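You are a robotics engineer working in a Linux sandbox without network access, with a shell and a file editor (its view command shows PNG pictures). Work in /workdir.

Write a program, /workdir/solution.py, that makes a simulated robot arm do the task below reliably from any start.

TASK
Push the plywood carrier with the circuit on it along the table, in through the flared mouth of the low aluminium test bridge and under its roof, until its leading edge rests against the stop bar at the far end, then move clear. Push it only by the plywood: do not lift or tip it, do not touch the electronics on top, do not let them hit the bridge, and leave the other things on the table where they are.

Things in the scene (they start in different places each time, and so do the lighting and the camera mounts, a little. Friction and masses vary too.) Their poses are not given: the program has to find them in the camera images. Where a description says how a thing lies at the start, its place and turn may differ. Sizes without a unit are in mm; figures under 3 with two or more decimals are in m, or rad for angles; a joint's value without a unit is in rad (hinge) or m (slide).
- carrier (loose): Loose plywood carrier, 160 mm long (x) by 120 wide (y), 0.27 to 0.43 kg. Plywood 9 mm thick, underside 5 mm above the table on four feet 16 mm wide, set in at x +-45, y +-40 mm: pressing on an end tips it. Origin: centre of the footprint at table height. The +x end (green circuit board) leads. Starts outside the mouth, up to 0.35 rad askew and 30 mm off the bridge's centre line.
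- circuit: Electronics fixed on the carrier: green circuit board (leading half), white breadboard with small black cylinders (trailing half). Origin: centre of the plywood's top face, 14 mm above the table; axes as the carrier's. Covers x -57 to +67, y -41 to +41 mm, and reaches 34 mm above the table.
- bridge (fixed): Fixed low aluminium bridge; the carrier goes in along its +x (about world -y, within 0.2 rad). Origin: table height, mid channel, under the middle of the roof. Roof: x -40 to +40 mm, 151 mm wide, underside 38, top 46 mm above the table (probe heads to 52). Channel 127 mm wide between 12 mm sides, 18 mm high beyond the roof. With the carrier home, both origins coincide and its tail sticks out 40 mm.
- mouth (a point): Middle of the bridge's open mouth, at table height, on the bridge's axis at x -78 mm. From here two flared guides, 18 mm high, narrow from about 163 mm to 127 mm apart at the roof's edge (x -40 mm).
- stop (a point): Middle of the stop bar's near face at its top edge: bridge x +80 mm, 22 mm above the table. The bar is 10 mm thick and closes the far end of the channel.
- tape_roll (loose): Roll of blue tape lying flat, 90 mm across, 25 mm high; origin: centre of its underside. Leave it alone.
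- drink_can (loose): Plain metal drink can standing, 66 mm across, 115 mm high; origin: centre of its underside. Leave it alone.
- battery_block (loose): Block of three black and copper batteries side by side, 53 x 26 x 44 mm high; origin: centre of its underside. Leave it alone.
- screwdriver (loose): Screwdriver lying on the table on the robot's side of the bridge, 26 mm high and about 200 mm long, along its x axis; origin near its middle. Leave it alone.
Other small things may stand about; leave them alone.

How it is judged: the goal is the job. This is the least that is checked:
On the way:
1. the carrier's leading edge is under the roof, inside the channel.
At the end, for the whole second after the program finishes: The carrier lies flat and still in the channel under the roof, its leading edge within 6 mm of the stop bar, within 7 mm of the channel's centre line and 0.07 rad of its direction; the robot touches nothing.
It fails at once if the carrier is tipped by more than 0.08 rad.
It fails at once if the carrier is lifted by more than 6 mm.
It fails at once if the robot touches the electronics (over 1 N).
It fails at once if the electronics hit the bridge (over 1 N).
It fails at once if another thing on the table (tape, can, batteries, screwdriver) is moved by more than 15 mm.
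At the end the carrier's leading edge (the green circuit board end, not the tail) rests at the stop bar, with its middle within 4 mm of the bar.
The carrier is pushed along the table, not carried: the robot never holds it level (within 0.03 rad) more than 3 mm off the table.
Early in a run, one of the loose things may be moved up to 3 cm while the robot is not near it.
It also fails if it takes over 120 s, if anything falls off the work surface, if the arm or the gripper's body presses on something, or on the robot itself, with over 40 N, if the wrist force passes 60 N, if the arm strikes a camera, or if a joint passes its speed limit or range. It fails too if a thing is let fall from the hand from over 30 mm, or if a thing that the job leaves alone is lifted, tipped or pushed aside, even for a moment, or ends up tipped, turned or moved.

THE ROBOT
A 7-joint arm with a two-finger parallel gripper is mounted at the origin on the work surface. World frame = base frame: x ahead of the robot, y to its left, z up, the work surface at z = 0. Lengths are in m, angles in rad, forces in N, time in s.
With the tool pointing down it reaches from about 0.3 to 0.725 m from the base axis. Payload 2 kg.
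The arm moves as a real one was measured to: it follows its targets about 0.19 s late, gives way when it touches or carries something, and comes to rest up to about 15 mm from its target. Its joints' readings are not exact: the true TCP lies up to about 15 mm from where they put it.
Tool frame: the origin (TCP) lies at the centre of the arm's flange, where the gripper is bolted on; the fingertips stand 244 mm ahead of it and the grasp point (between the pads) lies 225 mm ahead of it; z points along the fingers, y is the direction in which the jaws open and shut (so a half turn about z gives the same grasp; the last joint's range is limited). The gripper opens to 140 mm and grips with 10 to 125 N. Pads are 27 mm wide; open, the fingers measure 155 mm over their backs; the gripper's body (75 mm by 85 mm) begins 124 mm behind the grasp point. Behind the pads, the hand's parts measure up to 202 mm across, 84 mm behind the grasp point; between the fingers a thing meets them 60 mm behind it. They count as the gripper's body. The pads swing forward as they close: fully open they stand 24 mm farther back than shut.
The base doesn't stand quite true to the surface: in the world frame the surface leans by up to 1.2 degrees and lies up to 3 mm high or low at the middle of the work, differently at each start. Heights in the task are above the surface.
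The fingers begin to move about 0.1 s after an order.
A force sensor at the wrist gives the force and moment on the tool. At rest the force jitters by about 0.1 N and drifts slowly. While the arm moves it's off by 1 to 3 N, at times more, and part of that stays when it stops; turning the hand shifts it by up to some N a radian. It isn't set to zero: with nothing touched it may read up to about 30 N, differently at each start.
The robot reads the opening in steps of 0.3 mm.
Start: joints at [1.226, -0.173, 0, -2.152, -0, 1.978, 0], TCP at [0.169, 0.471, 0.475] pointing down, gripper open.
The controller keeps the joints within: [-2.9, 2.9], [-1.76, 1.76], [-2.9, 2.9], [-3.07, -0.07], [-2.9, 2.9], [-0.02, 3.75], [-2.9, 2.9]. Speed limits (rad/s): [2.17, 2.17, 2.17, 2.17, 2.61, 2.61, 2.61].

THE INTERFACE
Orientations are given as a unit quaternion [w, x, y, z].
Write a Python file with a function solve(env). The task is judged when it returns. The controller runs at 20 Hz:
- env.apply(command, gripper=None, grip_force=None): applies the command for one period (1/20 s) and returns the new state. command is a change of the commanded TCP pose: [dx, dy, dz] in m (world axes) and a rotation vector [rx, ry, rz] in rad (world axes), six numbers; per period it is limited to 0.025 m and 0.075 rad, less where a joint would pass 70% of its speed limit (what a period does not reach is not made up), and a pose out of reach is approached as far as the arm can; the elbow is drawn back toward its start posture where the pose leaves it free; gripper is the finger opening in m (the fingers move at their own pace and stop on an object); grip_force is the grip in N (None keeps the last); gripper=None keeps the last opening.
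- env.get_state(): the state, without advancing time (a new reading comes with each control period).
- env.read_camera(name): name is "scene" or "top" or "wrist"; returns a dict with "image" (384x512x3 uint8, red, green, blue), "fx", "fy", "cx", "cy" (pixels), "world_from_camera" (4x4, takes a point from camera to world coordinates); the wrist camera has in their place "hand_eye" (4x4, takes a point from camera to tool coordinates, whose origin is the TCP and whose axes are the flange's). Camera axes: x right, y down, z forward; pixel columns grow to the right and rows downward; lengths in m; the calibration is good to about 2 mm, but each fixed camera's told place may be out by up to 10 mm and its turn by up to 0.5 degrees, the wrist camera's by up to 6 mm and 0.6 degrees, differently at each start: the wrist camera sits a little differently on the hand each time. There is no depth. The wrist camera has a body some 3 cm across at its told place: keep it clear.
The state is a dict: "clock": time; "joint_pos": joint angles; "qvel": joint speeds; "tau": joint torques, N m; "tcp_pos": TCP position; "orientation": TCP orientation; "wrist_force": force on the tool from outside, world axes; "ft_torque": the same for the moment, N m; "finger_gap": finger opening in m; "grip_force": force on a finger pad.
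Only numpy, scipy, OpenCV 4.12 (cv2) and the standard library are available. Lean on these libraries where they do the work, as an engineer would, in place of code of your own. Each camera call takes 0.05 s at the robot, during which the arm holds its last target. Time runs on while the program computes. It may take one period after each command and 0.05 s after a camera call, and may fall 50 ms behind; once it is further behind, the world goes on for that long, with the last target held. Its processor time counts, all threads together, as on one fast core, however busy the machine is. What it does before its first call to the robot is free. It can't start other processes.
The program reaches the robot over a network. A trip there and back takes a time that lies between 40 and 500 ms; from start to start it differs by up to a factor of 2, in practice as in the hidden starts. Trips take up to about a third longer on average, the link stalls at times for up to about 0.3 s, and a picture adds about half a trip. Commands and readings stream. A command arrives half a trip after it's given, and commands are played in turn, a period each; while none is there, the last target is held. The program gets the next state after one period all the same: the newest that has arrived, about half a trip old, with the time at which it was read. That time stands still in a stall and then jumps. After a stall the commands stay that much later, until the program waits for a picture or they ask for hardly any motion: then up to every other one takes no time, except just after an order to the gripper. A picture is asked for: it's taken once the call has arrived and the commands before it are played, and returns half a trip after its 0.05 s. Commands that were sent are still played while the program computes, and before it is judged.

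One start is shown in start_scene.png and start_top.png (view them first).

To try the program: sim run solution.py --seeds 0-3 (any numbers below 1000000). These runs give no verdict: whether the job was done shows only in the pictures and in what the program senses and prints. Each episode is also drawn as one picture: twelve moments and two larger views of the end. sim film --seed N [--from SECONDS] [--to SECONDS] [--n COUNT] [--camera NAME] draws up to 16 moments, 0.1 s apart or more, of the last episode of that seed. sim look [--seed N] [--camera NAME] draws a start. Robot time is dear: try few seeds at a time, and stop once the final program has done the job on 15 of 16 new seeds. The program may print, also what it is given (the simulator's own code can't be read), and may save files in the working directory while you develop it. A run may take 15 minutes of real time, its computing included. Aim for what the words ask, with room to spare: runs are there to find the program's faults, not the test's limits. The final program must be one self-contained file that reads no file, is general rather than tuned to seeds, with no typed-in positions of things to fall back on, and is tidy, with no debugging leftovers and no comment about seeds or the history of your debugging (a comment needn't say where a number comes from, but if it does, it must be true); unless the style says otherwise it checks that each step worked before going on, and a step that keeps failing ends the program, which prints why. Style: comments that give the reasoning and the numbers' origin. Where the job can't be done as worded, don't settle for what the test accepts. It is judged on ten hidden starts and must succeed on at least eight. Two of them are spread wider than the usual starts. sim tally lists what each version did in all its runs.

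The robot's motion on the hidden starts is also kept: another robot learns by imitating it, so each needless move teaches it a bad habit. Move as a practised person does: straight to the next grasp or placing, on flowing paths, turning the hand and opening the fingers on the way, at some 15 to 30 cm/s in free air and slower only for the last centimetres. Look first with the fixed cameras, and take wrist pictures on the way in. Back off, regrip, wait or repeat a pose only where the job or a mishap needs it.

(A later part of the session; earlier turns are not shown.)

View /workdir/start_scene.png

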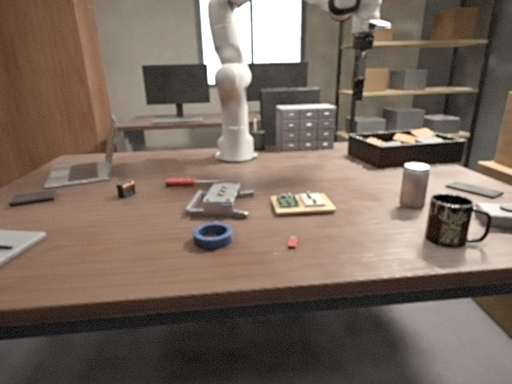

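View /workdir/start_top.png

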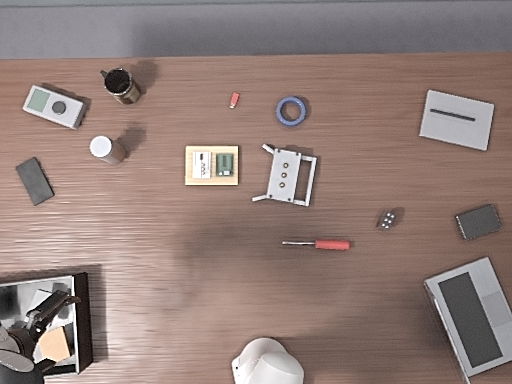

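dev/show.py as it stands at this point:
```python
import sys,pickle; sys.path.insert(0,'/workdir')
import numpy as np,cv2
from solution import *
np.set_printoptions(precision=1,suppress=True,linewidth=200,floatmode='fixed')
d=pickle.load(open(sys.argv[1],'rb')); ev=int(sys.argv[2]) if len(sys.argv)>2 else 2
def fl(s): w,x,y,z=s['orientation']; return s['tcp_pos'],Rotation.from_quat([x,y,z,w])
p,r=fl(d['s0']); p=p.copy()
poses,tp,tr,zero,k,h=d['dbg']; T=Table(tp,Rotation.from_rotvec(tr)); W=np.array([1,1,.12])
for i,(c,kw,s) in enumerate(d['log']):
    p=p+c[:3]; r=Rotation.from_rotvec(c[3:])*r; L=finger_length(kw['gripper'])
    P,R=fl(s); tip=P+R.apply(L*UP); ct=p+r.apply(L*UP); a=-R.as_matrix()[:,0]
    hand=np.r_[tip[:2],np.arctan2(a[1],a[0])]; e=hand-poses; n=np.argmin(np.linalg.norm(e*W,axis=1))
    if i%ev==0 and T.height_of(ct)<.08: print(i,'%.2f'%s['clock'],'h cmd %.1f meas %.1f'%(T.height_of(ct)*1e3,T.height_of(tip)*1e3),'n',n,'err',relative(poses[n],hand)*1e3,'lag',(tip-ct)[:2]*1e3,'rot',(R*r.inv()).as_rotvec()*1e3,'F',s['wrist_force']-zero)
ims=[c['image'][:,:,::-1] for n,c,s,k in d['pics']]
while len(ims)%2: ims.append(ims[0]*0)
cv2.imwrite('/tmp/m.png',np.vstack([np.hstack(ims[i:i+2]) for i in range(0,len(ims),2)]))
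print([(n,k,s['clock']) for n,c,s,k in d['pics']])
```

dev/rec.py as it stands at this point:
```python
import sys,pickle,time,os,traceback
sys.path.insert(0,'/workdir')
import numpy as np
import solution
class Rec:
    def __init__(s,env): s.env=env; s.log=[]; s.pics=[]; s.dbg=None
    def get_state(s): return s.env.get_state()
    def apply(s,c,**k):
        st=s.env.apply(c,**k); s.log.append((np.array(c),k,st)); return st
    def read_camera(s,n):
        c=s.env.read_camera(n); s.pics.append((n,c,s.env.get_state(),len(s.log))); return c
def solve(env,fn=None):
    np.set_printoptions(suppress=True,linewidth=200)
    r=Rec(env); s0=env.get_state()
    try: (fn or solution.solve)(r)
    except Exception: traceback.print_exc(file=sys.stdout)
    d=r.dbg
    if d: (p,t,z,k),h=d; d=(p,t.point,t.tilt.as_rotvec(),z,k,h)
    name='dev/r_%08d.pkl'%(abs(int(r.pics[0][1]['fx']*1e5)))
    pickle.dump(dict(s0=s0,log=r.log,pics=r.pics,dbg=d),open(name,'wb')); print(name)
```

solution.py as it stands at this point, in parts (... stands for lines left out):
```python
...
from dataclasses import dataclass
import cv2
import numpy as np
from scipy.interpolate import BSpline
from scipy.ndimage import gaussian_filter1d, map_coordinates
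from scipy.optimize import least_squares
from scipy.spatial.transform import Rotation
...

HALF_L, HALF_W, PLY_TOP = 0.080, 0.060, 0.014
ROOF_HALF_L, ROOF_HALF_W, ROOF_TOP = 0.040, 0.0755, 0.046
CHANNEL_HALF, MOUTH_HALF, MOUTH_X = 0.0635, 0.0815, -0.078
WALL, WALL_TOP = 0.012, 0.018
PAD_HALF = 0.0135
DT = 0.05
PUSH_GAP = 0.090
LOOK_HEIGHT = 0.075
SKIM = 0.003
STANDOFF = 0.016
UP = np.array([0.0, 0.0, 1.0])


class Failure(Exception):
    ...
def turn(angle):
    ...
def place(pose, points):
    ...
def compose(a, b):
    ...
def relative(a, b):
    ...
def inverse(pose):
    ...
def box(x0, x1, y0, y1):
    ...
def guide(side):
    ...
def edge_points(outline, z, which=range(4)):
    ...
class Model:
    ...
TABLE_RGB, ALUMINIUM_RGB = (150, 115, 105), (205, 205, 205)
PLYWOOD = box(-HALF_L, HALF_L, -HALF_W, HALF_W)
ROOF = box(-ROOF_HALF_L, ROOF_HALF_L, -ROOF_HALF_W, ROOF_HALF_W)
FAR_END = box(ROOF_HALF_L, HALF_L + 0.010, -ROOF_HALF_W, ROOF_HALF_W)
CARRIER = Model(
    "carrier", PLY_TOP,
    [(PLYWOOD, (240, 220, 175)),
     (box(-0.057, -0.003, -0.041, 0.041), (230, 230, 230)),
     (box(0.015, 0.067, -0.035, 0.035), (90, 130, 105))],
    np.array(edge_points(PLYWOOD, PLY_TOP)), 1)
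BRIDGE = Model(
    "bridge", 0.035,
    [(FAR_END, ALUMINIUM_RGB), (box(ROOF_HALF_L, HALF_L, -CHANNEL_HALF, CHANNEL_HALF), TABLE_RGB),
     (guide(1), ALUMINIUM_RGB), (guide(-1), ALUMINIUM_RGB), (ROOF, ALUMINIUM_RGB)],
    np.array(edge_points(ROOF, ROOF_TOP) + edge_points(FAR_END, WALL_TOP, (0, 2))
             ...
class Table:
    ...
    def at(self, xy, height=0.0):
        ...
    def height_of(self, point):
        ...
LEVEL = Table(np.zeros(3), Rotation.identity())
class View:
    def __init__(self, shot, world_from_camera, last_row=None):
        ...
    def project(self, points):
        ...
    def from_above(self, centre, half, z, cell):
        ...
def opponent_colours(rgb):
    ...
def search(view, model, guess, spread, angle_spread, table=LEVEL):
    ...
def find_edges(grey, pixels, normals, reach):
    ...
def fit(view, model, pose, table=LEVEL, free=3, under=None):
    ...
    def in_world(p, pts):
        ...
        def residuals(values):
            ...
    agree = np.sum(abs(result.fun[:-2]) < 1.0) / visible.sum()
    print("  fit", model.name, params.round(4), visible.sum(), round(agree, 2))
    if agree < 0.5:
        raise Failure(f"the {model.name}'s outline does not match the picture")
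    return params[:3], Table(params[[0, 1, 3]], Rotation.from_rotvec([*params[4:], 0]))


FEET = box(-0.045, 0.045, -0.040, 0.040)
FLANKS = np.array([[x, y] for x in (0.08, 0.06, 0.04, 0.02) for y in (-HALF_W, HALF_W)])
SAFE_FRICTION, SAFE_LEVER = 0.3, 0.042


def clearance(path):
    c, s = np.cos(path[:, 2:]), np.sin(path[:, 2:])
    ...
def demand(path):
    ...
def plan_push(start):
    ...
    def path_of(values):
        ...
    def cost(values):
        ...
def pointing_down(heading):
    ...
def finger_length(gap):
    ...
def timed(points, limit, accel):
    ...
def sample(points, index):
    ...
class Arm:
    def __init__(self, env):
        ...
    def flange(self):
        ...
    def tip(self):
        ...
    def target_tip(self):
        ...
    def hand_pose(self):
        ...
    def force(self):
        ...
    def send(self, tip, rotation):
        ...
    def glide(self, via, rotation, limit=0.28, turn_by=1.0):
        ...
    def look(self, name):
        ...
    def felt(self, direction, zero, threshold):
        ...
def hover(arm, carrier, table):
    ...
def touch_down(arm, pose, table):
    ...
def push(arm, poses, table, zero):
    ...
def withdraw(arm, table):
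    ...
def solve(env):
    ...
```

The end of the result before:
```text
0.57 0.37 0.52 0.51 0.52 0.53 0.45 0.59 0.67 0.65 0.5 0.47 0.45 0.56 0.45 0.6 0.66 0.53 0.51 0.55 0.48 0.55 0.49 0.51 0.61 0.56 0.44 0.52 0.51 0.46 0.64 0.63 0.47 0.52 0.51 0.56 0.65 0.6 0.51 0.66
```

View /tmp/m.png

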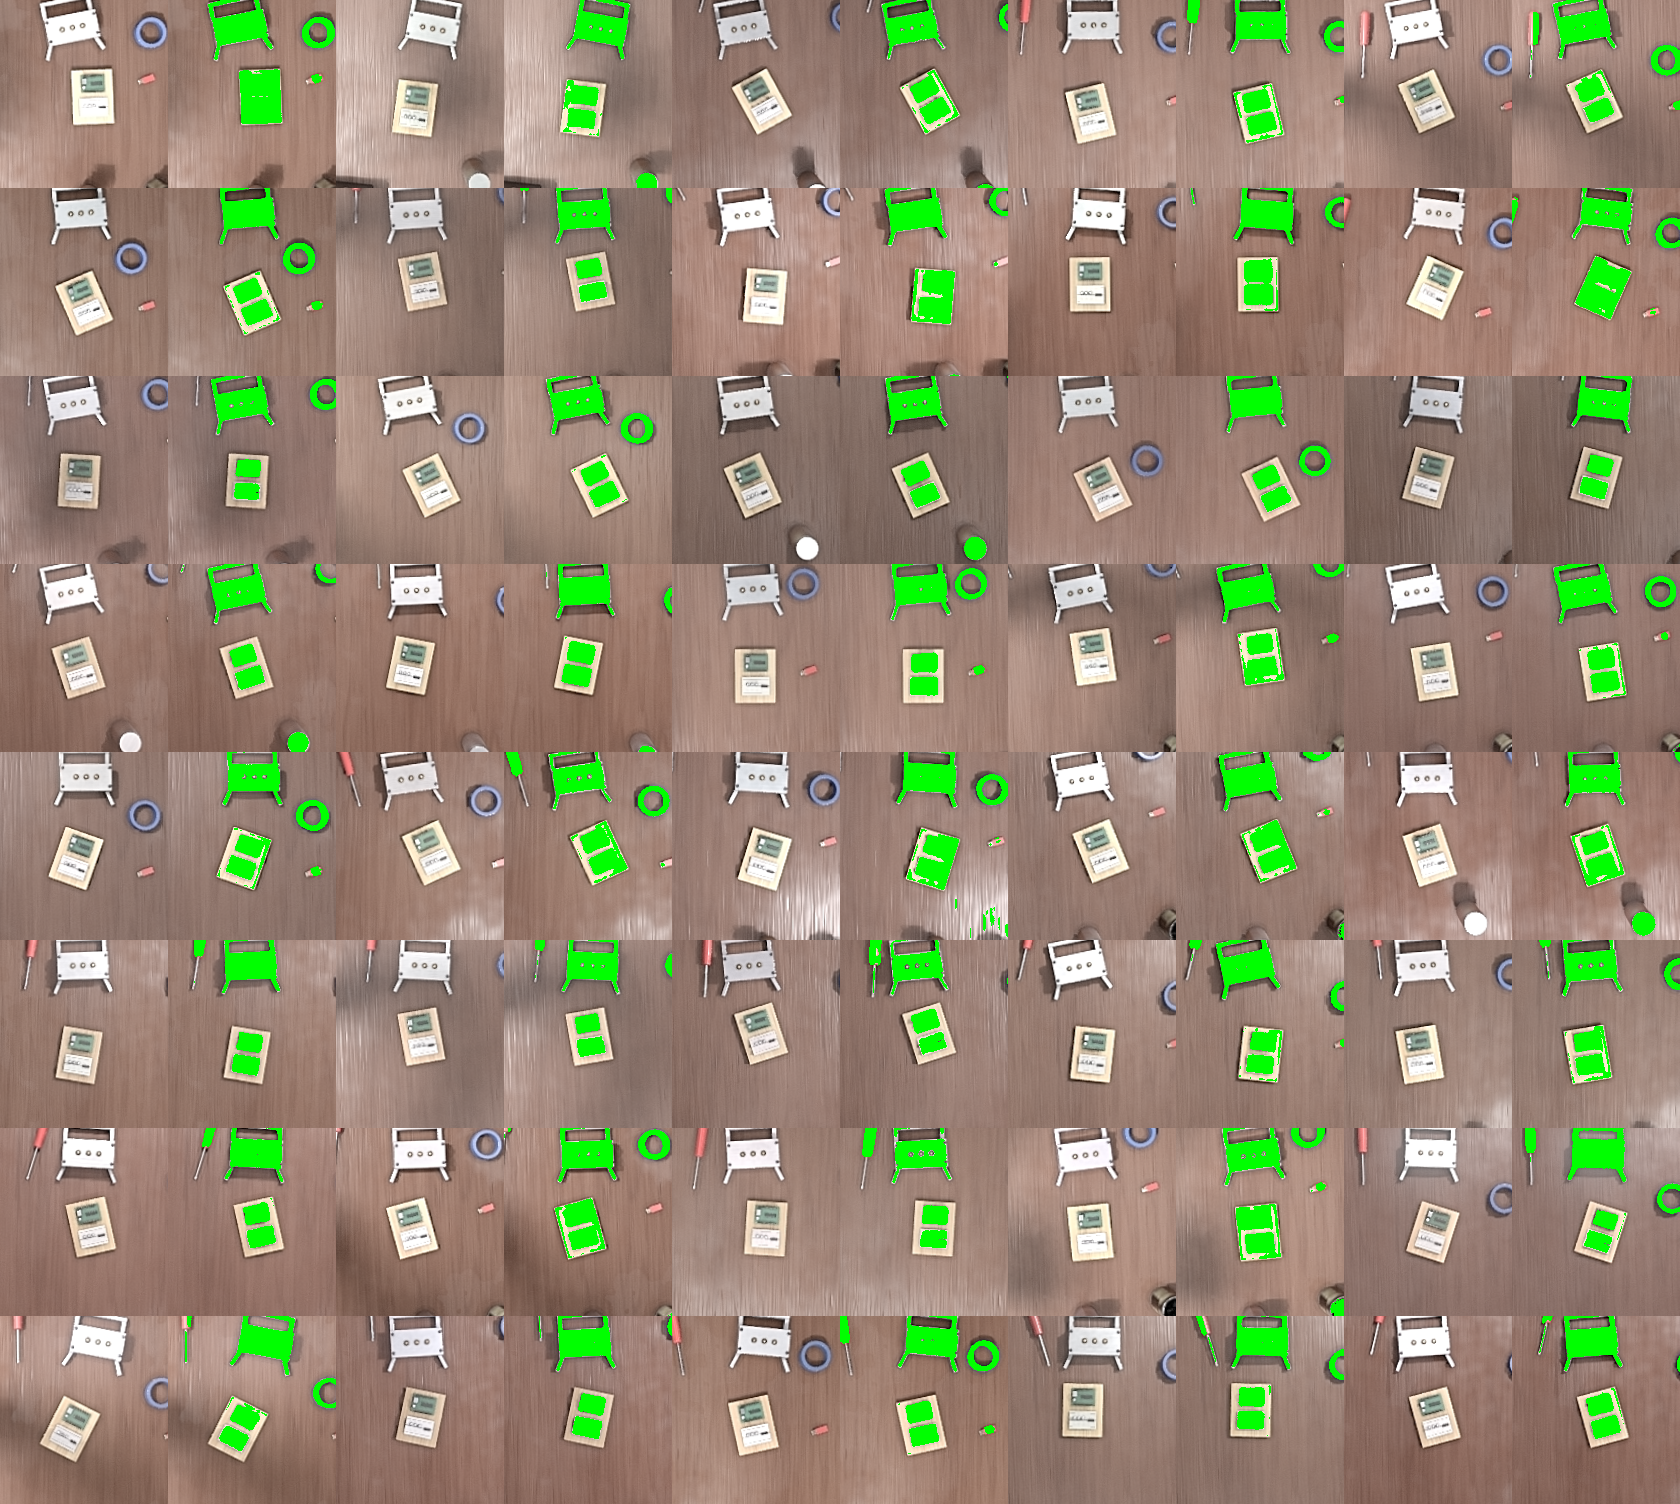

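```bash
cd /workdir; python3 - <<'E'
s=open('solution.py').read()
head=s[:s.index('FEET = box(')]
tail='''def find_clutter(view, bridge):
    cell, half = 0.004, np.array([0.25, 0.25])
    centre = place(bridge, [-0.2, 0])
    colours = opponent_colours(cv2.GaussianBlur(view.from_above(centre, half, PLY_TOP, cell), (0, 0), 0.7))
    rows, columns = np.nonzero((colours[..., 1] > 1.1) | (colours[..., 2] < -0.25))
    points = place(inverse(bridge), centre - half + cell * np.c_[columns, rows])
    return points[(points[:, 0] < MOUTH_X) & (abs(points[:, 1]) < 0.17)]


FEET = box(-0.045, 0.045, -0.040, 0.040)
FLANKS = np.array([[x, y] for x in (0.08, 0.06, 0.04, 0.02) for y in (-HALF_W, HALF_W)])
SAFE_FRICTION, SAFE_LEVER = 0.3, 0.042


def room_to_bridge(path):
    c, s = np.cos(path[:, 2:]), np.sin(path[:, 2:])
    x = path[:, :1] + c * FLANKS[:, 0] - s * FLANKS[:, 1]
    y = abs(path[:, 1:2] + s * FLANKS[:, 0] + c * FLANKS[:, 1])
    slope = (MOUTH_HALF - CHANNEL_HALF) / (-ROOF_HALF_L - MOUTH_X)
    flare = (MOUTH_HALF - slope * (x - MOUTH_X) - y) / np.hypot(1, slope)
    return np.maximum.reduce([MOUTH_X - x - 0.012, flare - 0.010, CHANNEL_HALF - y - 0.003]).min(1)


def room_to_clutter(path, clutter, half=(HALF_L, HALF_W)):
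    c, s = np.cos(path[:, 2:]), np.sin(path[:, 2:])
    dx, dy = clutter[:, 0] - path[:, :1], clutter[:, 1] - path[:, 1:2]
    return np.maximum(abs(c * dx + s * dy) - half[0], abs(c * dy - s * dx) - half[1]).min(1, initial=1.0)


def demand(path):
    step = np.diff(path, axis=0)
    heading = path[:-1, 2] + step[:, 2] / 2
    c, s = np.cos(heading), np.sin(heading)
    vx = (c * step[:, 0] + s * step[:, 1])[:, None] - step[:, 2:] * FEET[:, 1]
    vy = (c * step[:, 1] - s * step[:, 0])[:, None] + step[:, 2:] * FEET[:, 0]
    speed = np.hypot(vx, vy) + 1e-9
    fx, fy = vx / speed, vy / speed
    forward = np.maximum(fx.sum(1), 0.1)
    moment = ((FEET[:, 0] + HALF_L) * fy - FEET[:, 1] * fx).sum(1)
    return np.r_[fy.sum(1) / forward / SAFE_FRICTION, moment / forward / SAFE_LEVER]


def plan_push(start, clutter):
    if start[0] > -0.100:
        return np.array([start, np.zeros(3)])
    u = np.linspace(0, 1, 33)
    basis = BSpline.design_matrix(u, np.r_[0, 0, 0, np.linspace(0, 1, 6), 1, 1, 1], 3).toarray()
    lined_up_at = max(-0.100, start[0] + 0.060)
    berth = min(0.015, room_to_clutter(start[None], clutter)[0])

    def path_of(values):
        knots = np.vstack([start[1:], values.reshape(-1, 2), np.zeros((2, 2))])
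        return np.c_[start[0] + u * (lined_up_at - start[0]), basis @ knots]

    def cost(values):
        path = path_of(values)
        need = demand(path)
        room = np.r_[room_to_bridge(path), room_to_clutter(path, clutter) - berth]
        return np.r_[0.3 * need, 3 * np.maximum(abs(need) - 0.8, 0), np.minimum(room, 0) / 0.003]

    guess = np.outer(np.linspace(1, 0, 7)[1:-1] ** 2, start[1:]).ravel()
    path = path_of(least_squares(cost, guess, x_scale=np.tile([0.01, 0.1], 5), max_nfev=30, ftol=1e-3).x)
    print("  plan", start.round(4), abs(demand(path)).max().round(2), room_to_bridge(path).min().round(4), room_to_clutter(path, clutter).min().round(3))
    room = np.minimum(room_to_bridge(path), room_to_clutter(path, clutter) - berth)
    if abs(demand(path)).max() > 1.1 or room.min() < min(room[0], 0) - 0.004:
        return None
    return np.vstack([path, np.zeros(3)])


def plan_nudge(start):
    def lead(pose):
        return place(pose, [HALF_L, 0])[1]

    side = np.sign(lead(start)) or 1.0
    step = 0.001 * np.array([-0.25, -side, -8 * side])
    path = [start, compose(start, step)]
    while side * lead(path[-1]) > 0:
        path.append(compose(path[-1], step))
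    return np.array(path), side


def pointing_down(heading):
    return Rotation.from_euler("xz", [np.pi, heading + np.pi])


def finger_length(gap):
    return 0.244 - 0.1 * (np.sqrt(1 - 0.049 ** 2) - np.sqrt(1 - (gap / 0.2 - 0.049) ** 2))


def distance_along(points):
    return np.r_[0, np.cumsum(np.linalg.norm(np.diff(points, axis=0), axis=1))]


def resample(points, distance, wanted):
    return np.column_stack([np.interp(wanted, distance, column) for column in points.T])


def pace(distance, limit, accel):
    """Distance covered by the end of each period."""
    step = np.diff(distance)
    speed = np.array(np.broadcast_to(limit, len(distance)), float)
    speed[[0, -1]] = 0.02
    for i in range(len(step)):
        speed[i + 1] = min(speed[i + 1], np.sqrt(speed[i] ** 2 + 2 * accel * step[i]))
    for i in reversed(range(len(step))):
        speed[i] = min(speed[i], np.sqrt(speed[i + 1] ** 2 + 2 * accel * step[i]))
    clock = np.r_[0, np.cumsum(2 * step / (speed[1:] + speed[:-1]))]
    return np.interp(np.linspace(0, clock[-1], int(clock[-1] / DT) + 2)[1:], clock, distance)


class Arm:
    def __init__(self, env):
        self.env = env
        self.state = env.get_state()
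        self.gap = PUSH_GAP
        self.target, self.target_rotation = self.flange()
        self.history = []

    def flange(self):
        w, x, y, z = self.state["orientation"]
        return np.array(self.state["tcp_pos"]), Rotation.from_quat([x, y, z, w])

    def tip(self):
        position, rotation = self.flange()
        return position + rotation.apply(finger_length(self.gap) * UP)

    def target_tip(self):
        return self.target + self.target_rotation.apply(finger_length(self.gap) * UP)

    def hand_pose(self):
        ahead = -self.flange()[1].as_matrix()[:, 0]
        return np.r_[self.tip()[:2], np.arctan2(ahead[1], ahead[0])]

    def force(self):
        return np.array(self.state["wrist_force"])

    def send(self, tip, rotation):
        target = tip - rotation.apply(finger_length(self.gap) * UP)
        command = np.r_[target - self.target, (rotation * self.target_rotation.inv()).as_rotvec()]
        before = self.state["clock"]
        self.state = self.env.apply(command, gripper=self.gap)
        self.target, self.target_rotation = target, rotation
        fresh = self.state["clock"] > before
        if fresh:
            self.history.append((self.tip(), self.force()))
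        return fresh

    def glide(self, knots, rotation, limit=None):
        knots = np.vstack([self.target_tip(), knots])
        spline = BSpline(np.repeat([0, 1], len(knots)), knots, len(knots) - 1)
        u = np.linspace(0, 1, 120)
        curve, slope = spline(u), spline(u, 1)
        distance = distance_along(curve)
        bend = np.linalg.norm(np.cross(slope, spline(u, 2)), axis=1) / (np.linalg.norm(slope, axis=1) ** 3 + 1e-12)
        first = self.target_rotation
        swing = (rotation * first.inv()).as_rotvec()
        turned_by = 0.8 * distance[-1]
        speed = np.minimum(np.sqrt(0.6 / (bend + 1e-6)), min(0.28, 0.7 * turned_by / (np.linalg.norm(swing) + 1e-6)))
        if limit is not None:
            speed = np.minimum(speed, limit(curve))
        covered = pace(distance, speed, 0.6)
        for tip, k in zip(resample(curve, distance, covered), np.minimum(covered / turned_by, 1)):
            self.send(tip, Rotation.from_rotvec(k * k * (3 - 2 * k) * swing) * first)

    def look(self, name):
        shot = self.env.read_camera(name)
        self.state = self.env.get_state()
        if name != "wrist":
            return View(shot, shot["world_from_camera"])
        position, rotation = self.flange()
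        world_from_tool = np.eye(4)
        world_from_tool[:3, :3], world_from_tool[:3, 3] = rotation.as_matrix(), position
        view = View(shot, world_from_tool @ shot["hand_eye"])
        pad_corner = self.tip() + rotation.apply([-PAD_HALF, 0, 0])
        view.last_row = int(view.project(pad_corner[None])[0, 1]) - 4
        return view

    def felt(self, direction, zero, threshold):
        (tip_a, force_a), (tip_b, force_b) = self.history[-3], self.history[-1]
        resisted = min((zero - force_a) @ direction, (zero - force_b) @ direction) > threshold
        return resisted and (tip_b - tip_a) @ direction < 0.0005


def hover(arm, pose, table):
    goal = table.at(pose, LOOK_HEIGHT)
    above = goal + 0.7 * max(0.0, arm.target_tip()[2] - goal[2]) * UP
    halfway = (arm.target_tip() + goal) / 2
    arm.glide([above if above[2] > goal[2] + 0.02 else halfway, goal], table.tilt * pointing_down(pose[2]))


def touch_down(arm, pose, table):
    spot = table.at(pose)
    rotation = table.tilt * pointing_down(pose[2])
    first = len(arm.history)
    depth = 0.006
    arm.glide([spot + 0.06 * UP, spot + 0.04 * UP, spot - depth * UP], rotation,
              limit=lambda curve: np.clip(5 * (curve[:, 2] - spot[2]), 0.04, None))
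    while True:
        zero = np.median([f for tip, f in arm.history[first:] if tip[2] > spot[2] + 0.010][-8:], axis=0)
        if arm.felt(-UP, zero, 2.5):
            break
        depth += 0.015 * DT
        if depth > 0.035:
            raise Failure("the table was not felt")
        arm.send(spot - depth * UP, rotation)
    print("  touch", round(table.height_of(arm.tip()), 4), round(depth, 4), relative(pose, arm.hand_pose()).round(4))
    if table.height_of(arm.tip()) > 0.010:
        raise Failure("the fingers came down on something")
    return Table(arm.tip(), table.tilt), zero


def skim(arm, poses, table, zero, press):
    weights = np.array([1, 1, 0.12])
    distance = distance_along(poses * weights)
    along = np.arange(0, distance[-1], 0.001)
    poses = gaussian_filter1d(resample(poses, distance, along), 2, axis=0, mode="nearest")
    last_step = poses[-1] - poses[-6]
    ahead = np.r_[last_step[:2], 0] / np.linalg.norm(last_step[:2])
    limit = np.minimum(np.interp(along, [0.08, 0.14], [0.055, 0.09]),
                       np.interp(along[-1] - along, [0.010, 0.040], [0.03, 0.09]))
    route = resample(poses, along, pace(along, limit, 0.3))
    creep = np.arange(0.02 * DT, 0.035 if press else 0.008, 0.02 * DT)
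    route = np.vstack([route, poses[-1] + np.outer(creep, ahead)])
    trim, lift = np.zeros(3), 0.0
    low = table.height_of(arm.target_tip())
    arm.env.dbg = (poses, table, zero, len(arm.history)), arm.history
    for i, pose in enumerate(route):
        aim = pose + trim
        height = np.interp(i, [-1, 3], [low, SKIM + lift])
        if not arm.send(table.at(aim, height), table.tilt * pointing_down(aim[2])):
            continue
        errors = arm.hand_pose() - poses
        errors[:, 2] = (errors[:, 2] + np.pi) % (2 * np.pi) - np.pi
        nearest = np.argmin(np.linalg.norm(errors * weights, axis=1))
        if 0 < nearest < len(poses) - 1:
            trim += 0.1 * (-0.6 * errors[nearest] - trim)
        force = arm.force() - zero
        too_low = SKIM - table.height_of(arm.tip())
        lift = np.clip(lift + DT * (max(too_low, 0.002) if force[2] > 3.5 else too_low), -0.005, 0.005)
        left = along[-1] - along[nearest]
        if arm.felt(ahead, zero, 6 if left < 0.015 else 9) or np.linalg.norm(force[:2]) > 15:
            print("  stopped", round(left, 4), force.round(1), trim.round(4), round(lift, 4))
            return True
    return False


def withdraw(arm, table, away):
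    back = table.at(place(arm.hand_pose(), away), SKIM)
    arm.glide([back, back, back, back + (LOOK_HEIGHT + 0.02) * UP], arm.target_rotation)


AT_TAIL = np.array([-HALF_L - PAD_HALF, 0, 0])
BEHIND_TAIL = AT_TAIL - [STANDOFF, 0, 0]


def push(arm, bridge, path, table):
    carrier = [compose(bridge, pose) for pose in np.vstack([path, [0.010, 0, 0]])]
    poses = np.array([compose(carrier[0], BEHIND_TAIL)] + [compose(pose, AT_TAIL) for pose in carrier])
    table, zero = touch_down(arm, poses[0], table)
    skim(arm, poses, table, zero, press=True)
    reached = compose(arm.hand_pose(), inverse(AT_TAIL))
    withdraw(arm, table, [-0.030, 0])
    return reached


def nudge(arm, bridge, start, clutter, table):
    path, side = plan_nudge(start)
    at_side = np.array([0.015, side * (HALF_W + FINGER + SHUT_GAP / 2), 0])
    landing = compose(start, at_side + [0, side * STANDOFF, 0])
    if room_to_clutter(landing[None], clutter, (PAD_HALF, FINGER))[0] < 0.008:
        raise Failure("the carrier needs a nudge, but something lies where the fingers must go")
    poses = np.array([compose(bridge, pose) for pose in [landing] + [compose(p, at_side) for p in path]])
    arm.gap = SHUT_GAP
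    hover(arm, poses[0], table)
    table, zero = touch_down(arm, poses[0], table)
    skim(arm, poses, table, zero, press=False)
    reached = compose(bridge, path[-1])
    withdraw(arm, table, [0, side * 0.015])
    arm.gap = PUSH_GAP
    hover(arm, compose(reached, BEHIND_TAIL), table)
    return reached


def look_again(arm, bridge, carrier, table):
    wrist = arm.look("wrist")
    if relative(bridge, carrier)[0] < -0.040:
        carrier, _ = fit(wrist, CARRIER, search(wrist, CARRIER, carrier, 0.04, 0.3, table), table, free=4)
        return bridge, carrier
    depth = min(0.0, relative(bridge, carrier)[0])
    bridge, table = fit(wrist, BRIDGE, search(wrist, BRIDGE, bridge, 0.02, 0.0, table), table, free=4)
    carrier, _ = fit(wrist, CARRIER, compose(bridge, np.array([depth, 0, 0])), table, under=bridge)
    return bridge, carrier


def approach(arm):
    top = arm.look("top")
    bridge, _ = fit(top, BRIDGE, search(top, BRIDGE, np.array([0.5, 0, -np.pi / 2]), (0.27, 0.40), 0.4))
    carrier, _ = fit(top, CARRIER, search(top, CARRIER, compose(bridge, np.array([-0.24, 0, 0])), 0.14, 0.7))
    viewpoint = compose(carrier, BEHIND_TAIL)
    viewpoint[1] += np.clip(top.eye[1] + 0.14 - viewpoint[1], 0, 0.05)
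    hover(arm, viewpoint, LEVEL)
    top, wrist = arm.look("top"), arm.look("wrist")
    try:
        carrier, _ = fit(top, CARRIER, search(top, CARRIER, carrier, 0.04, 0.3))
    except Failure as why:
        print(f"Keeping the first top picture's carrier pose: {why}.")
    start, clutter = relative(bridge, carrier), find_clutter(top, bridge)
    carrier, table = fit(wrist, CARRIER, search(wrist, CARRIER, carrier, 0.04, 0.1), free=6)
    return compose(carrier, inverse(start)), carrier, table, clutter


def solve(env):
    arm = Arm(env)
    try:
        bridge, carrier, table, clutter = approach(arm)
        for _ in range(4):
            start = relative(bridge, carrier)
            path = plan_push(start, clutter)
            carrier = nudge(arm, bridge, start, clutter, table) if path is None else push(arm, bridge, path, table)
            bridge, carrier = look_again(arm, bridge, carrier, table)
            x, y, angle = relative(bridge, carrier)
            print(f"Carrier {-1e3 * x:.1f} mm from the stop, {1e3 * y:.1f} mm off centre, {angle:.3f} rad askew.")
            if abs(x) < 0.0025 and abs(y) < 0.006 and abs(angle) < 0.06:
                return
        raise Failure("the carrier is still not home after four strokes")
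    except Failure as why:
        print(f"Giving up: {why}.")
'''
head=head.replace('PUSH_GAP = 0.090','PUSH_GAP, SHUT_GAP, FINGER = 0.090, 0.004, 0.0075')
open('solution.py','w').write(head+tail)
E
sim run dev/rec.py --seeds 9,13,35 || (for s in 9 13 35; do sim run dev/rec.py --seeds $s; done)
```

```text
seed 9: ran (5.21 s, 0.05 s of it while the program computed)
  peaks (forces smoothed over 0.04 s; joint_speed as a share of its limit): {'wrist_N': 1.28, 'joint_speed': 0.45}
  printed:
      fit bridge [ 0.6547 -0.2112 -1.4626  0.      0.      0.    ] 168 0.97
      fit carrier [ 0.6553  0.0098 -1.1701  0.      0.      0.    ] 136 1.0
      fit carrier [ 0.6554  0.0095 -1.1711  0.      0.      0.    ] 136 1.0
    Giving up: too little of the carrier is in view.
    dev/r_38245146.pkl
seed 13: ran (14.39 s, 0.07 s of it while the program computed)
  peaks (forces smoothed over 0.04 s; joint_speed as a share of its limit): {'wrist_N': 8.97, 'joint_speed': 0.51}
  printed:
      fit bridge [ 0.664  -0.1581 -1.6662  0.      0.      0.    ] 168 0.96
      fit carrier [ 0.7163  0.1032 -2.0146  0.      0.      0.    ] 136 1.0
      fit carrier [ 0.7163  0.1032 -2.0141  0.      0.      0.    ] 136 1.0
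      fit carrier [ 0.7138  0.0927 -2.0202  0.0093 -0.015  -0.0091] 93 1.0
      plan [-0.2651  0.0271 -0.3479] 0.11 -0.0 0.049
      touch -0.0056 0.0173 [ 0.0014 -0.0031  0.0083]
      stopped 0.007 [ 1.2  6.9 -0.7] [-0.0014  0.0001  0.0008] 0.005
      fit bridge [ 0.6581 -0.1724 -1.6694  0.0224 -0.015  -0.0091] 108 0.76
      fit carrier [ 0.6546 -0.1715 -1.6717  0.0224 -0.015  -0.0091] 45 1.0
    Carrier 0.6 mm from the stop, -3.6 mm off centre, -0.002 rad askew.
    dev/r_38245146.pkl
seed 35: ran (13.47 s, 0.15 s of it while the program computed)
  peaks (forces smoothed over 0.04 s; joint_speed as a share of its limit): {'wrist_N': 15.29, 'joint_speed': 0.51}
  printed:
      fit bridge [ 0.5657 -0.1895 -1.3899  0.      0.      0.    ] 168 0.97
      fit carrier [ 0.4887  0.0652 -1.1058  0.      0.      0.    ] 136 1.0
      fit carrier [ 0.4887  0.0652 -1.1055  0.      0.      0.    ] 136 1.0
      fit carrier [ 0.4962  0.0657 -1.1023  0.0022  0.0045 -0.0096] 101 1.0
      plan [-0.2644 -0.0299  0.2844] 0.14 -0.0001 1.0
      touch 0.0032 0.0113 [ 0.0019 -0.0036 -0.0034]
      stopped 0.003 [-2.   6.4  2.2] [0.0008 0.0001 0.0037] -0.0018
      fit bridge [ 0.5704 -0.1915 -1.3905  0.0163  0.0045 -0.0096] 151 0.77
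      fit carrier [ 0.5741 -0.191  -1.3874  0.0163  0.0045 -0.0096] 43 1.0
    Carrier -0.2 mm from the stop, 3.8 mm off centre, 0.003 rad askew.
    dev/r_38245146.pkl
seed 9 drawn, picture: /workdir/pics/film_6_9.png
seed 13 drawn, picture: /workdir/pics/film_6_13.png
seed 35 drawn, picture: /workdir/pics/film_6_35.png
3 run
```

View /workdir/pics/film_6_9.png

```bash
cd /workdir; sed -i "s|abs(int(r.pics\[0\]\[1\]\['fx'\]\*1e5))|abs(int(r.pics[0][1]['world_from_camera'][0,3]*1e6))|; s/%08d/%06d/" dev/rec.py; python3 dev/show.py dev/r_38245146.pkl 3
```

View /tmp/m.png

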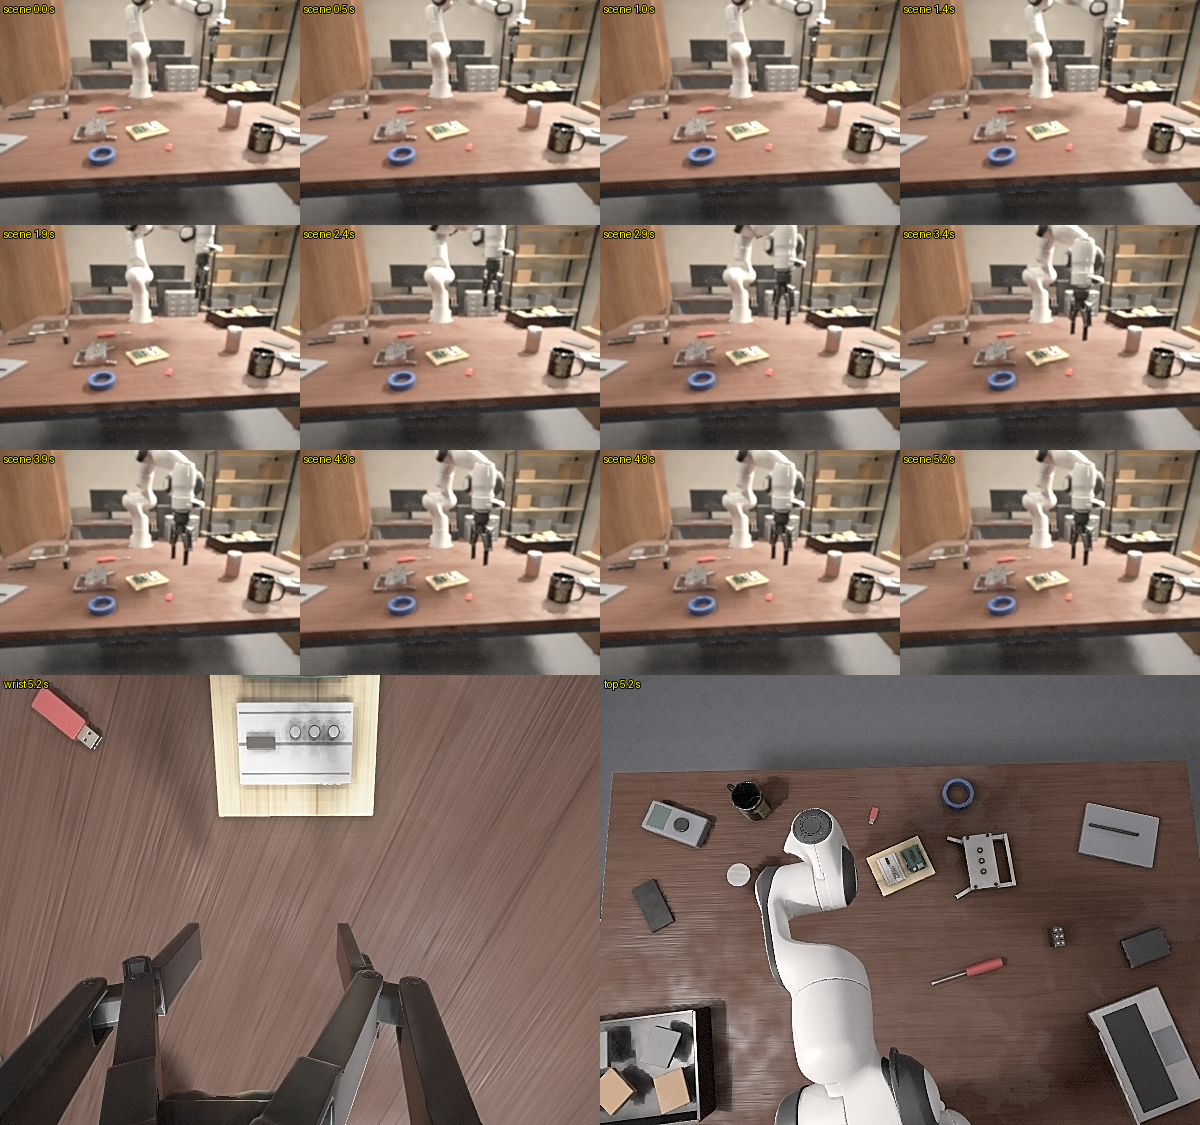

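```text
57 3.24 h cmd 72.4 meas 126.3 n 3 err [ -0.2 -38.2  -7.8] lag [-37.6   3.3] rot [-16.1 -14.5 -13.3] F [1.8 0.3 2.5]
60 4.11 h cmd 65.5 meas 72.9 n 0 err [-11.2  -0.1  -0.5] lag [3.5 4.5] rot [ -4.4 -14.8  -5.7] F [0.3 0.6 0.3]
63 4.26 h cmd 44.2 meas 72.8 n 0 err [-11.1  -0.2  -0.5] lag [4.2 8.6] rot [  2.4 -10.4  -3.2] F [0.3 0.4 0.5]
66 4.41 h cmd 24.5 meas 72.2 n 0 err [-10.4   0.0  -2.0] lag [4.2 8.6] rot [ 9.9 -5.3 -2.3] F [0.7 0.3 1.4]
69 4.56 h cmd 14.7 meas 63.6 n 0 err [-5.3 -1.0 -8.1] lag [1.0 4.5] rot [12.3  6.5 -8.1] F [ 0.2 -0.3  2.4]
72 4.71 h cmd 8.9 meas 43.6 n 0 err [ -1.4  -0.4 -11.0] lag [-0.1  0.7] rot [  9.7   8.2 -11.0] F [-0.6 -0.4  0.9]
75 4.86 h cmd 3.1 meas 23.4 n 0 err [ 0.1 -2.0 -7.0] lag [-2.2  0.0] rot [ 4.7 11.3 -7.1] F [-0.8  1.3 -0.7]
78 5.01 h cmd -1.2 meas 12.8 n 0 err [ 0.1 -3.5 -2.2] lag [-3.5  0.7] rot [ 2.3 13.2 -2.3] F [-0.1  0.1 -0.1]
81 5.16 h cmd -3.4 meas 9.0 n 0 err [-0.0 -3.6  0.6] lag [-3.6  0.9] rot [ 2.5 12.9  0.6] F [0.9 0.7 0.8]
84 5.31 h cmd -5.7 meas 5.5 n 0 err [ 0.2 -3.3  2.3] lag [-3.4  0.5] rot [ 3.3 12.6  2.3] F [0.6 0.8 0.7]
87 5.46 h cmd -7.9 meas 2.0 n 1 err [-0.0 -3.3  4.3] lag [-3.5  0.2] rot [ 3.5 13.1  4.2] F [-0.0  0.9  0.5]
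90 5.61 h cmd -10.2 meas 0.1 n 1 err [-0.1 -3.2  6.6] lag [-3.4  0.2] rot [ 3.6 12.9  6.5] F [0.4 0.6 2.6]
93 5.76 h cmd -8.0 meas -0.0 n 1 err [ 0.0 -3.1  8.8] lag [-2.7  1.6] rot [ 2.8 12.8  8.7] F [-1.3  0.0  5.7]
96 5.92 h cmd 3.5 meas -0.1 n 1 err [ 0.1 -3.1  9.5] lag [-0.0  8.2] rot [ 2.2 12.8 10.9] F [-1.8  0.1  7.2]
99 6.06 h cmd 3.9 meas -0.0 n 1 err [ 0.1 -3.0  9.6] lag [ 3.5 15.5] rot [ 2.0 12.6  9.3] F [-1.6  0.4  6.0]
102 6.20 h cmd 4.4 meas 0.3 n 1 err [ 0.3 -2.3  8.7] lag [ 8.5 21.4] rot [ 4.5 11.5 -6.8] F [0.4 1.8 1.0]
105 6.36 h cmd 4.8 meas 0.3 n 8 err [-0.4  2.8  2.1] lag [15.5 20.1] rot [  2.8   4.4 -30.6] F [0.4 0.5 0.5]
108 6.50 h cmd 5.2 meas 0.4 n 15 err [ 0.3  5.5 -4.9] lag [20.0 18.0] rot [  2.1   1.8 -55.8] F [ 1.2  0.3 -0.2]
111 6.65 h cmd 5.5 meas 0.6 n 18 err [ 0.9  5.6 -1.0] lag [23.6 20.9] rot [  9.6  -3.3 -67.9] F [ 1.7  2.1 -0.9]
114 6.78 h cmd 5.9 meas 0.7 n 22 err [0.8 4.3 5.1] lag [25.1 24.6] rot [ 12.2  -5.1 -72.2] F [ 2.2  1.9 -0.8]
117 6.97 h cmd 6.0 meas 0.6 n 32 err [0.2 3.0 7.0] lag [22.9 24.5] rot [ 11.3  -3.4 -67.5] F [ 0.3  1.5 -1.5]
120 7.11 h cmd 6.4 meas 0.8 n 40 err [0.1 2.1 4.1] lag [21.8 25.4] rot [ 10.5  -0.4 -70.9] F [ 1.4  1.4 -1.2]
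123 7.26 h cmd 6.7 meas 1.0 n 46 err [-0.1  1.2  3.1] lag [21.7 28.1] rot [ 10.0   1.5 -77.9] F [ 0.8  2.3 -0.4]
126 7.41 h cmd 7.0 meas 0.7 n 53 err [-0.5  0.6  3.6] lag [21.5 30.4] rot [  9.6   2.3 -82.8] F [ 0.4  1.6 -0.4]
129 7.55 h cmd 7.3 meas 0.7 n 60 err [0.3 0.5 3.8] lag [21.9 32.1] rot [  9.4   3.3 -91.0] F [0.9 1.8 0.0]
132 7.70 h cmd 7.7 meas 0.9 n 69 err [0.3 0.7 1.6] lag [22.2 33.5] rot [   9.4    4.8 -100.2] F [ 1.3  1.9 -1.4]
135 7.86 h cmd 8.0 meas 1.1 n 78 err [0.5 0.8 2.0] lag [22.6 35.4] rot [   9.6    5.9 -109.3] F [ 0.1  2.8 -1.0]
138 8.01 h cmd 8.0 meas 1.2 n 88 err [-0.1  1.1  0.7] lag [23.2 38.3] rot [   9.5    6.7 -119.1] F [ 0.9  1.7 -1.2]
141 8.16 h cmd 8.0 meas 1.4 n 98 err [0.1 1.4 1.4] lag [23.4 41.7] rot [   9.4    7.5 -124.9] F [ 0.9  1.7 -1.1]
144 8.32 h cmd 8.0 meas 1.5 n 110 err [-0.0  1.8  0.6] lag [22.2 44.3] rot [   9.3    8.4 -117.4] F [ 0.8  2.7 -0.7]
147 8.47 h cmd 8.0 meas 1.6 n 122 err [0.3 2.1 0.2] lag [19.7 47.0] rot [  9.2   9.4 -96.4] F [ 0.7  2.3 -1.8]
150 8.62 h cmd 8.0 meas 1.5 n 135 err [ 0.8  2.4 -2.3] lag [16.2 48.7] rot [  9.2  10.5 -66.8] F [ 0.4  2.2 -0.7]
153 8.76 h cmd 8.0 meas 1.6 n 148 err [ 1.0  2.7 -8.5] lag [13.2 50.1] rot [  9.4  11.5 -43.0] F [-0.1  1.5 -0.2]
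156 8.91 h cmd 8.0 meas 1.8 n 162 err [  1.0   3.0 -16.3] lag [10.9 50.4] rot [  9.5  12.1 -29.0] F [-0.8  2.2 -0.4]
159 9.07 h cmd 8.0 meas 2.6 n 176 err [ -0.0   4.6 -16.5] lag [11.5 50.9] rot [ 10.4   7.4 -21.7] F [ 2.2  3.0 -0.9]
162 9.21 h cmd 8.0 meas 3.0 n 187 err [  0.1   4.6 -13.8] lag [11.9 53.3] rot [ 10.3   7.1 -19.3] F [ 1.5  2.0 -0.8]
165 9.36 h cmd 8.0 meas 2.8 n 201 err [  0.2   4.1 -10.2] lag [11.6 52.7] rot [ 10.2   8.1 -16.4] F [ 0.7  1.3 -1.3]
168 9.51 h cmd 8.0 meas 2.6 n 215 err [ 0.3  3.7 -7.7] lag [11.1 51.8] rot [ 10.3   9.0 -13.8] F [ 1.5  1.2 -1.2]
171 9.66 h cmd 8.0 meas 2.5 n 229 err [-0.4  3.2 -5.3] lag [10.4 49.1] rot [ 10.3   9.3 -10.8] F [ 1.2  2.0 -1.3]
174 9.81 h cmd 8.0 meas 2.6 n 242 err [-0.2  2.9 -3.4] lag [ 9.4 43.9] rot [10.0  9.4 -8.2] F [0.3 1.7 0.0]
177 9.96 h cmd 8.0 meas 2.7 n 255 err [ 0.3  2.6 -2.5] lag [ 8.3 36.3] rot [ 9.1  9.5 -6.5] F [ 1.0  1.3 -0.4]
180 10.11 h cmd 8.0 meas 2.8 n 268 err [-0.4  2.5 -2.4] lag [ 7.3 28.6] rot [ 8.2  9.6 -5.7] F [ 1.4  1.1 -0.4]
183 10.26 h cmd 8.0 meas 2.8 n 277 err [-0.1  2.4 -2.6] lag [ 6.6 23.7] rot [ 7.9  9.8 -5.4] F [ 1.6  2.0 -0.7]
186 10.40 h cmd 8.0 meas 2.8 n 283 err [-0.2  2.4 -2.7] lag [ 6.3 21.0] rot [ 7.8  9.9 -5.2] F [ 1.3  1.6 -0.7]
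189 10.55 h cmd 8.0 meas 2.8 n 287 err [ 0.2  2.5 -2.8] lag [ 6.1 19.6] rot [ 7.8  9.9 -5.0] F [ 0.9  1.6 -0.2]
192 10.71 h cmd 8.0 meas 2.7 n 291 err [ 0.3  2.5 -2.9] lag [ 5.9 18.5] rot [ 7.8  9.9 -5.0] F [ 1.8  2.1 -1.0]
195 10.86 h cmd 8.0 meas 2.7 n 295 err [-0.1  2.4 -3.3] lag [ 5.8 17.9] rot [ 7.9  9.9 -5.3] F [ 1.8  1.8 -1.0]
198 11.01 h cmd 8.0 meas 2.6 n 297 err [-0.1  2.3 -1.2] lag [ 5.8 18.9] rot [ 8.0 10.0 -3.3] F [ 1.4  4.0 -1.2]
201 11.16 h cmd 8.0 meas 2.6 n 297 err [-0.0  2.2 -0.5] lag [ 6.0 21.8] rot [ 8.1 10.2 -2.2] F [ 1.5  4.8 -1.0]
204 11.32 h cmd 8.0 meas 2.4 n 297 err [0.2 2.0 1.0] lag [ 6.0 24.6] rot [ 8.1 10.6 -0.2] F [ 1.3  6.5 -0.7]
207 11.46 h cmd 7.6 meas 2.3 n 297 err [0.4 1.8 2.6] lag [ 5.0 20.5] rot [ 8.5 11.0  1.5] F [ 1.0  7.4 -0.7]
210 11.61 h cmd 5.9 meas 2.3 n 298 err [-0.5  1.7  3.0] lag [1.9 2.0] rot [10.6 10.8  2.0] F [ 1.0  8.2 -1.1]
213 11.77 h cmd 5.2 meas 2.3 n 298 err [-0.4  1.7  2.9] lag [ -1.5 -19.4] rot [14.3 10.4  1.9] F [ 0.8  9.1 -0.8]
216 11.91 h cmd 12.0 meas 2.3 n 297 err [0.2 1.7 3.1] lag [ -2.9 -27.6] rot [15.6 10.3  2.1] F [ 0.9  5.5 -0.9]
219 12.06 h cmd 32.9 meas 2.2 n 296 err [0.2 1.6 4.6] lag [ -3.2 -28.5] rot [15.9 10.4  3.6] F [ 0.3 -1.4 -0.0]
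222 12.20 h cmd 65.1 meas 2.4 n 288 err [-0.5  1.7  6.5] lag [ -2.3 -20.1] rot [16.4 10.3  5.5] F [ 0.4 -0.2  0.9]
[('top', 0, 0.25), ('top', 58, 3.6083), ('wrist', 58, 3.9583), ('wrist', 229, 12.9833)]
```

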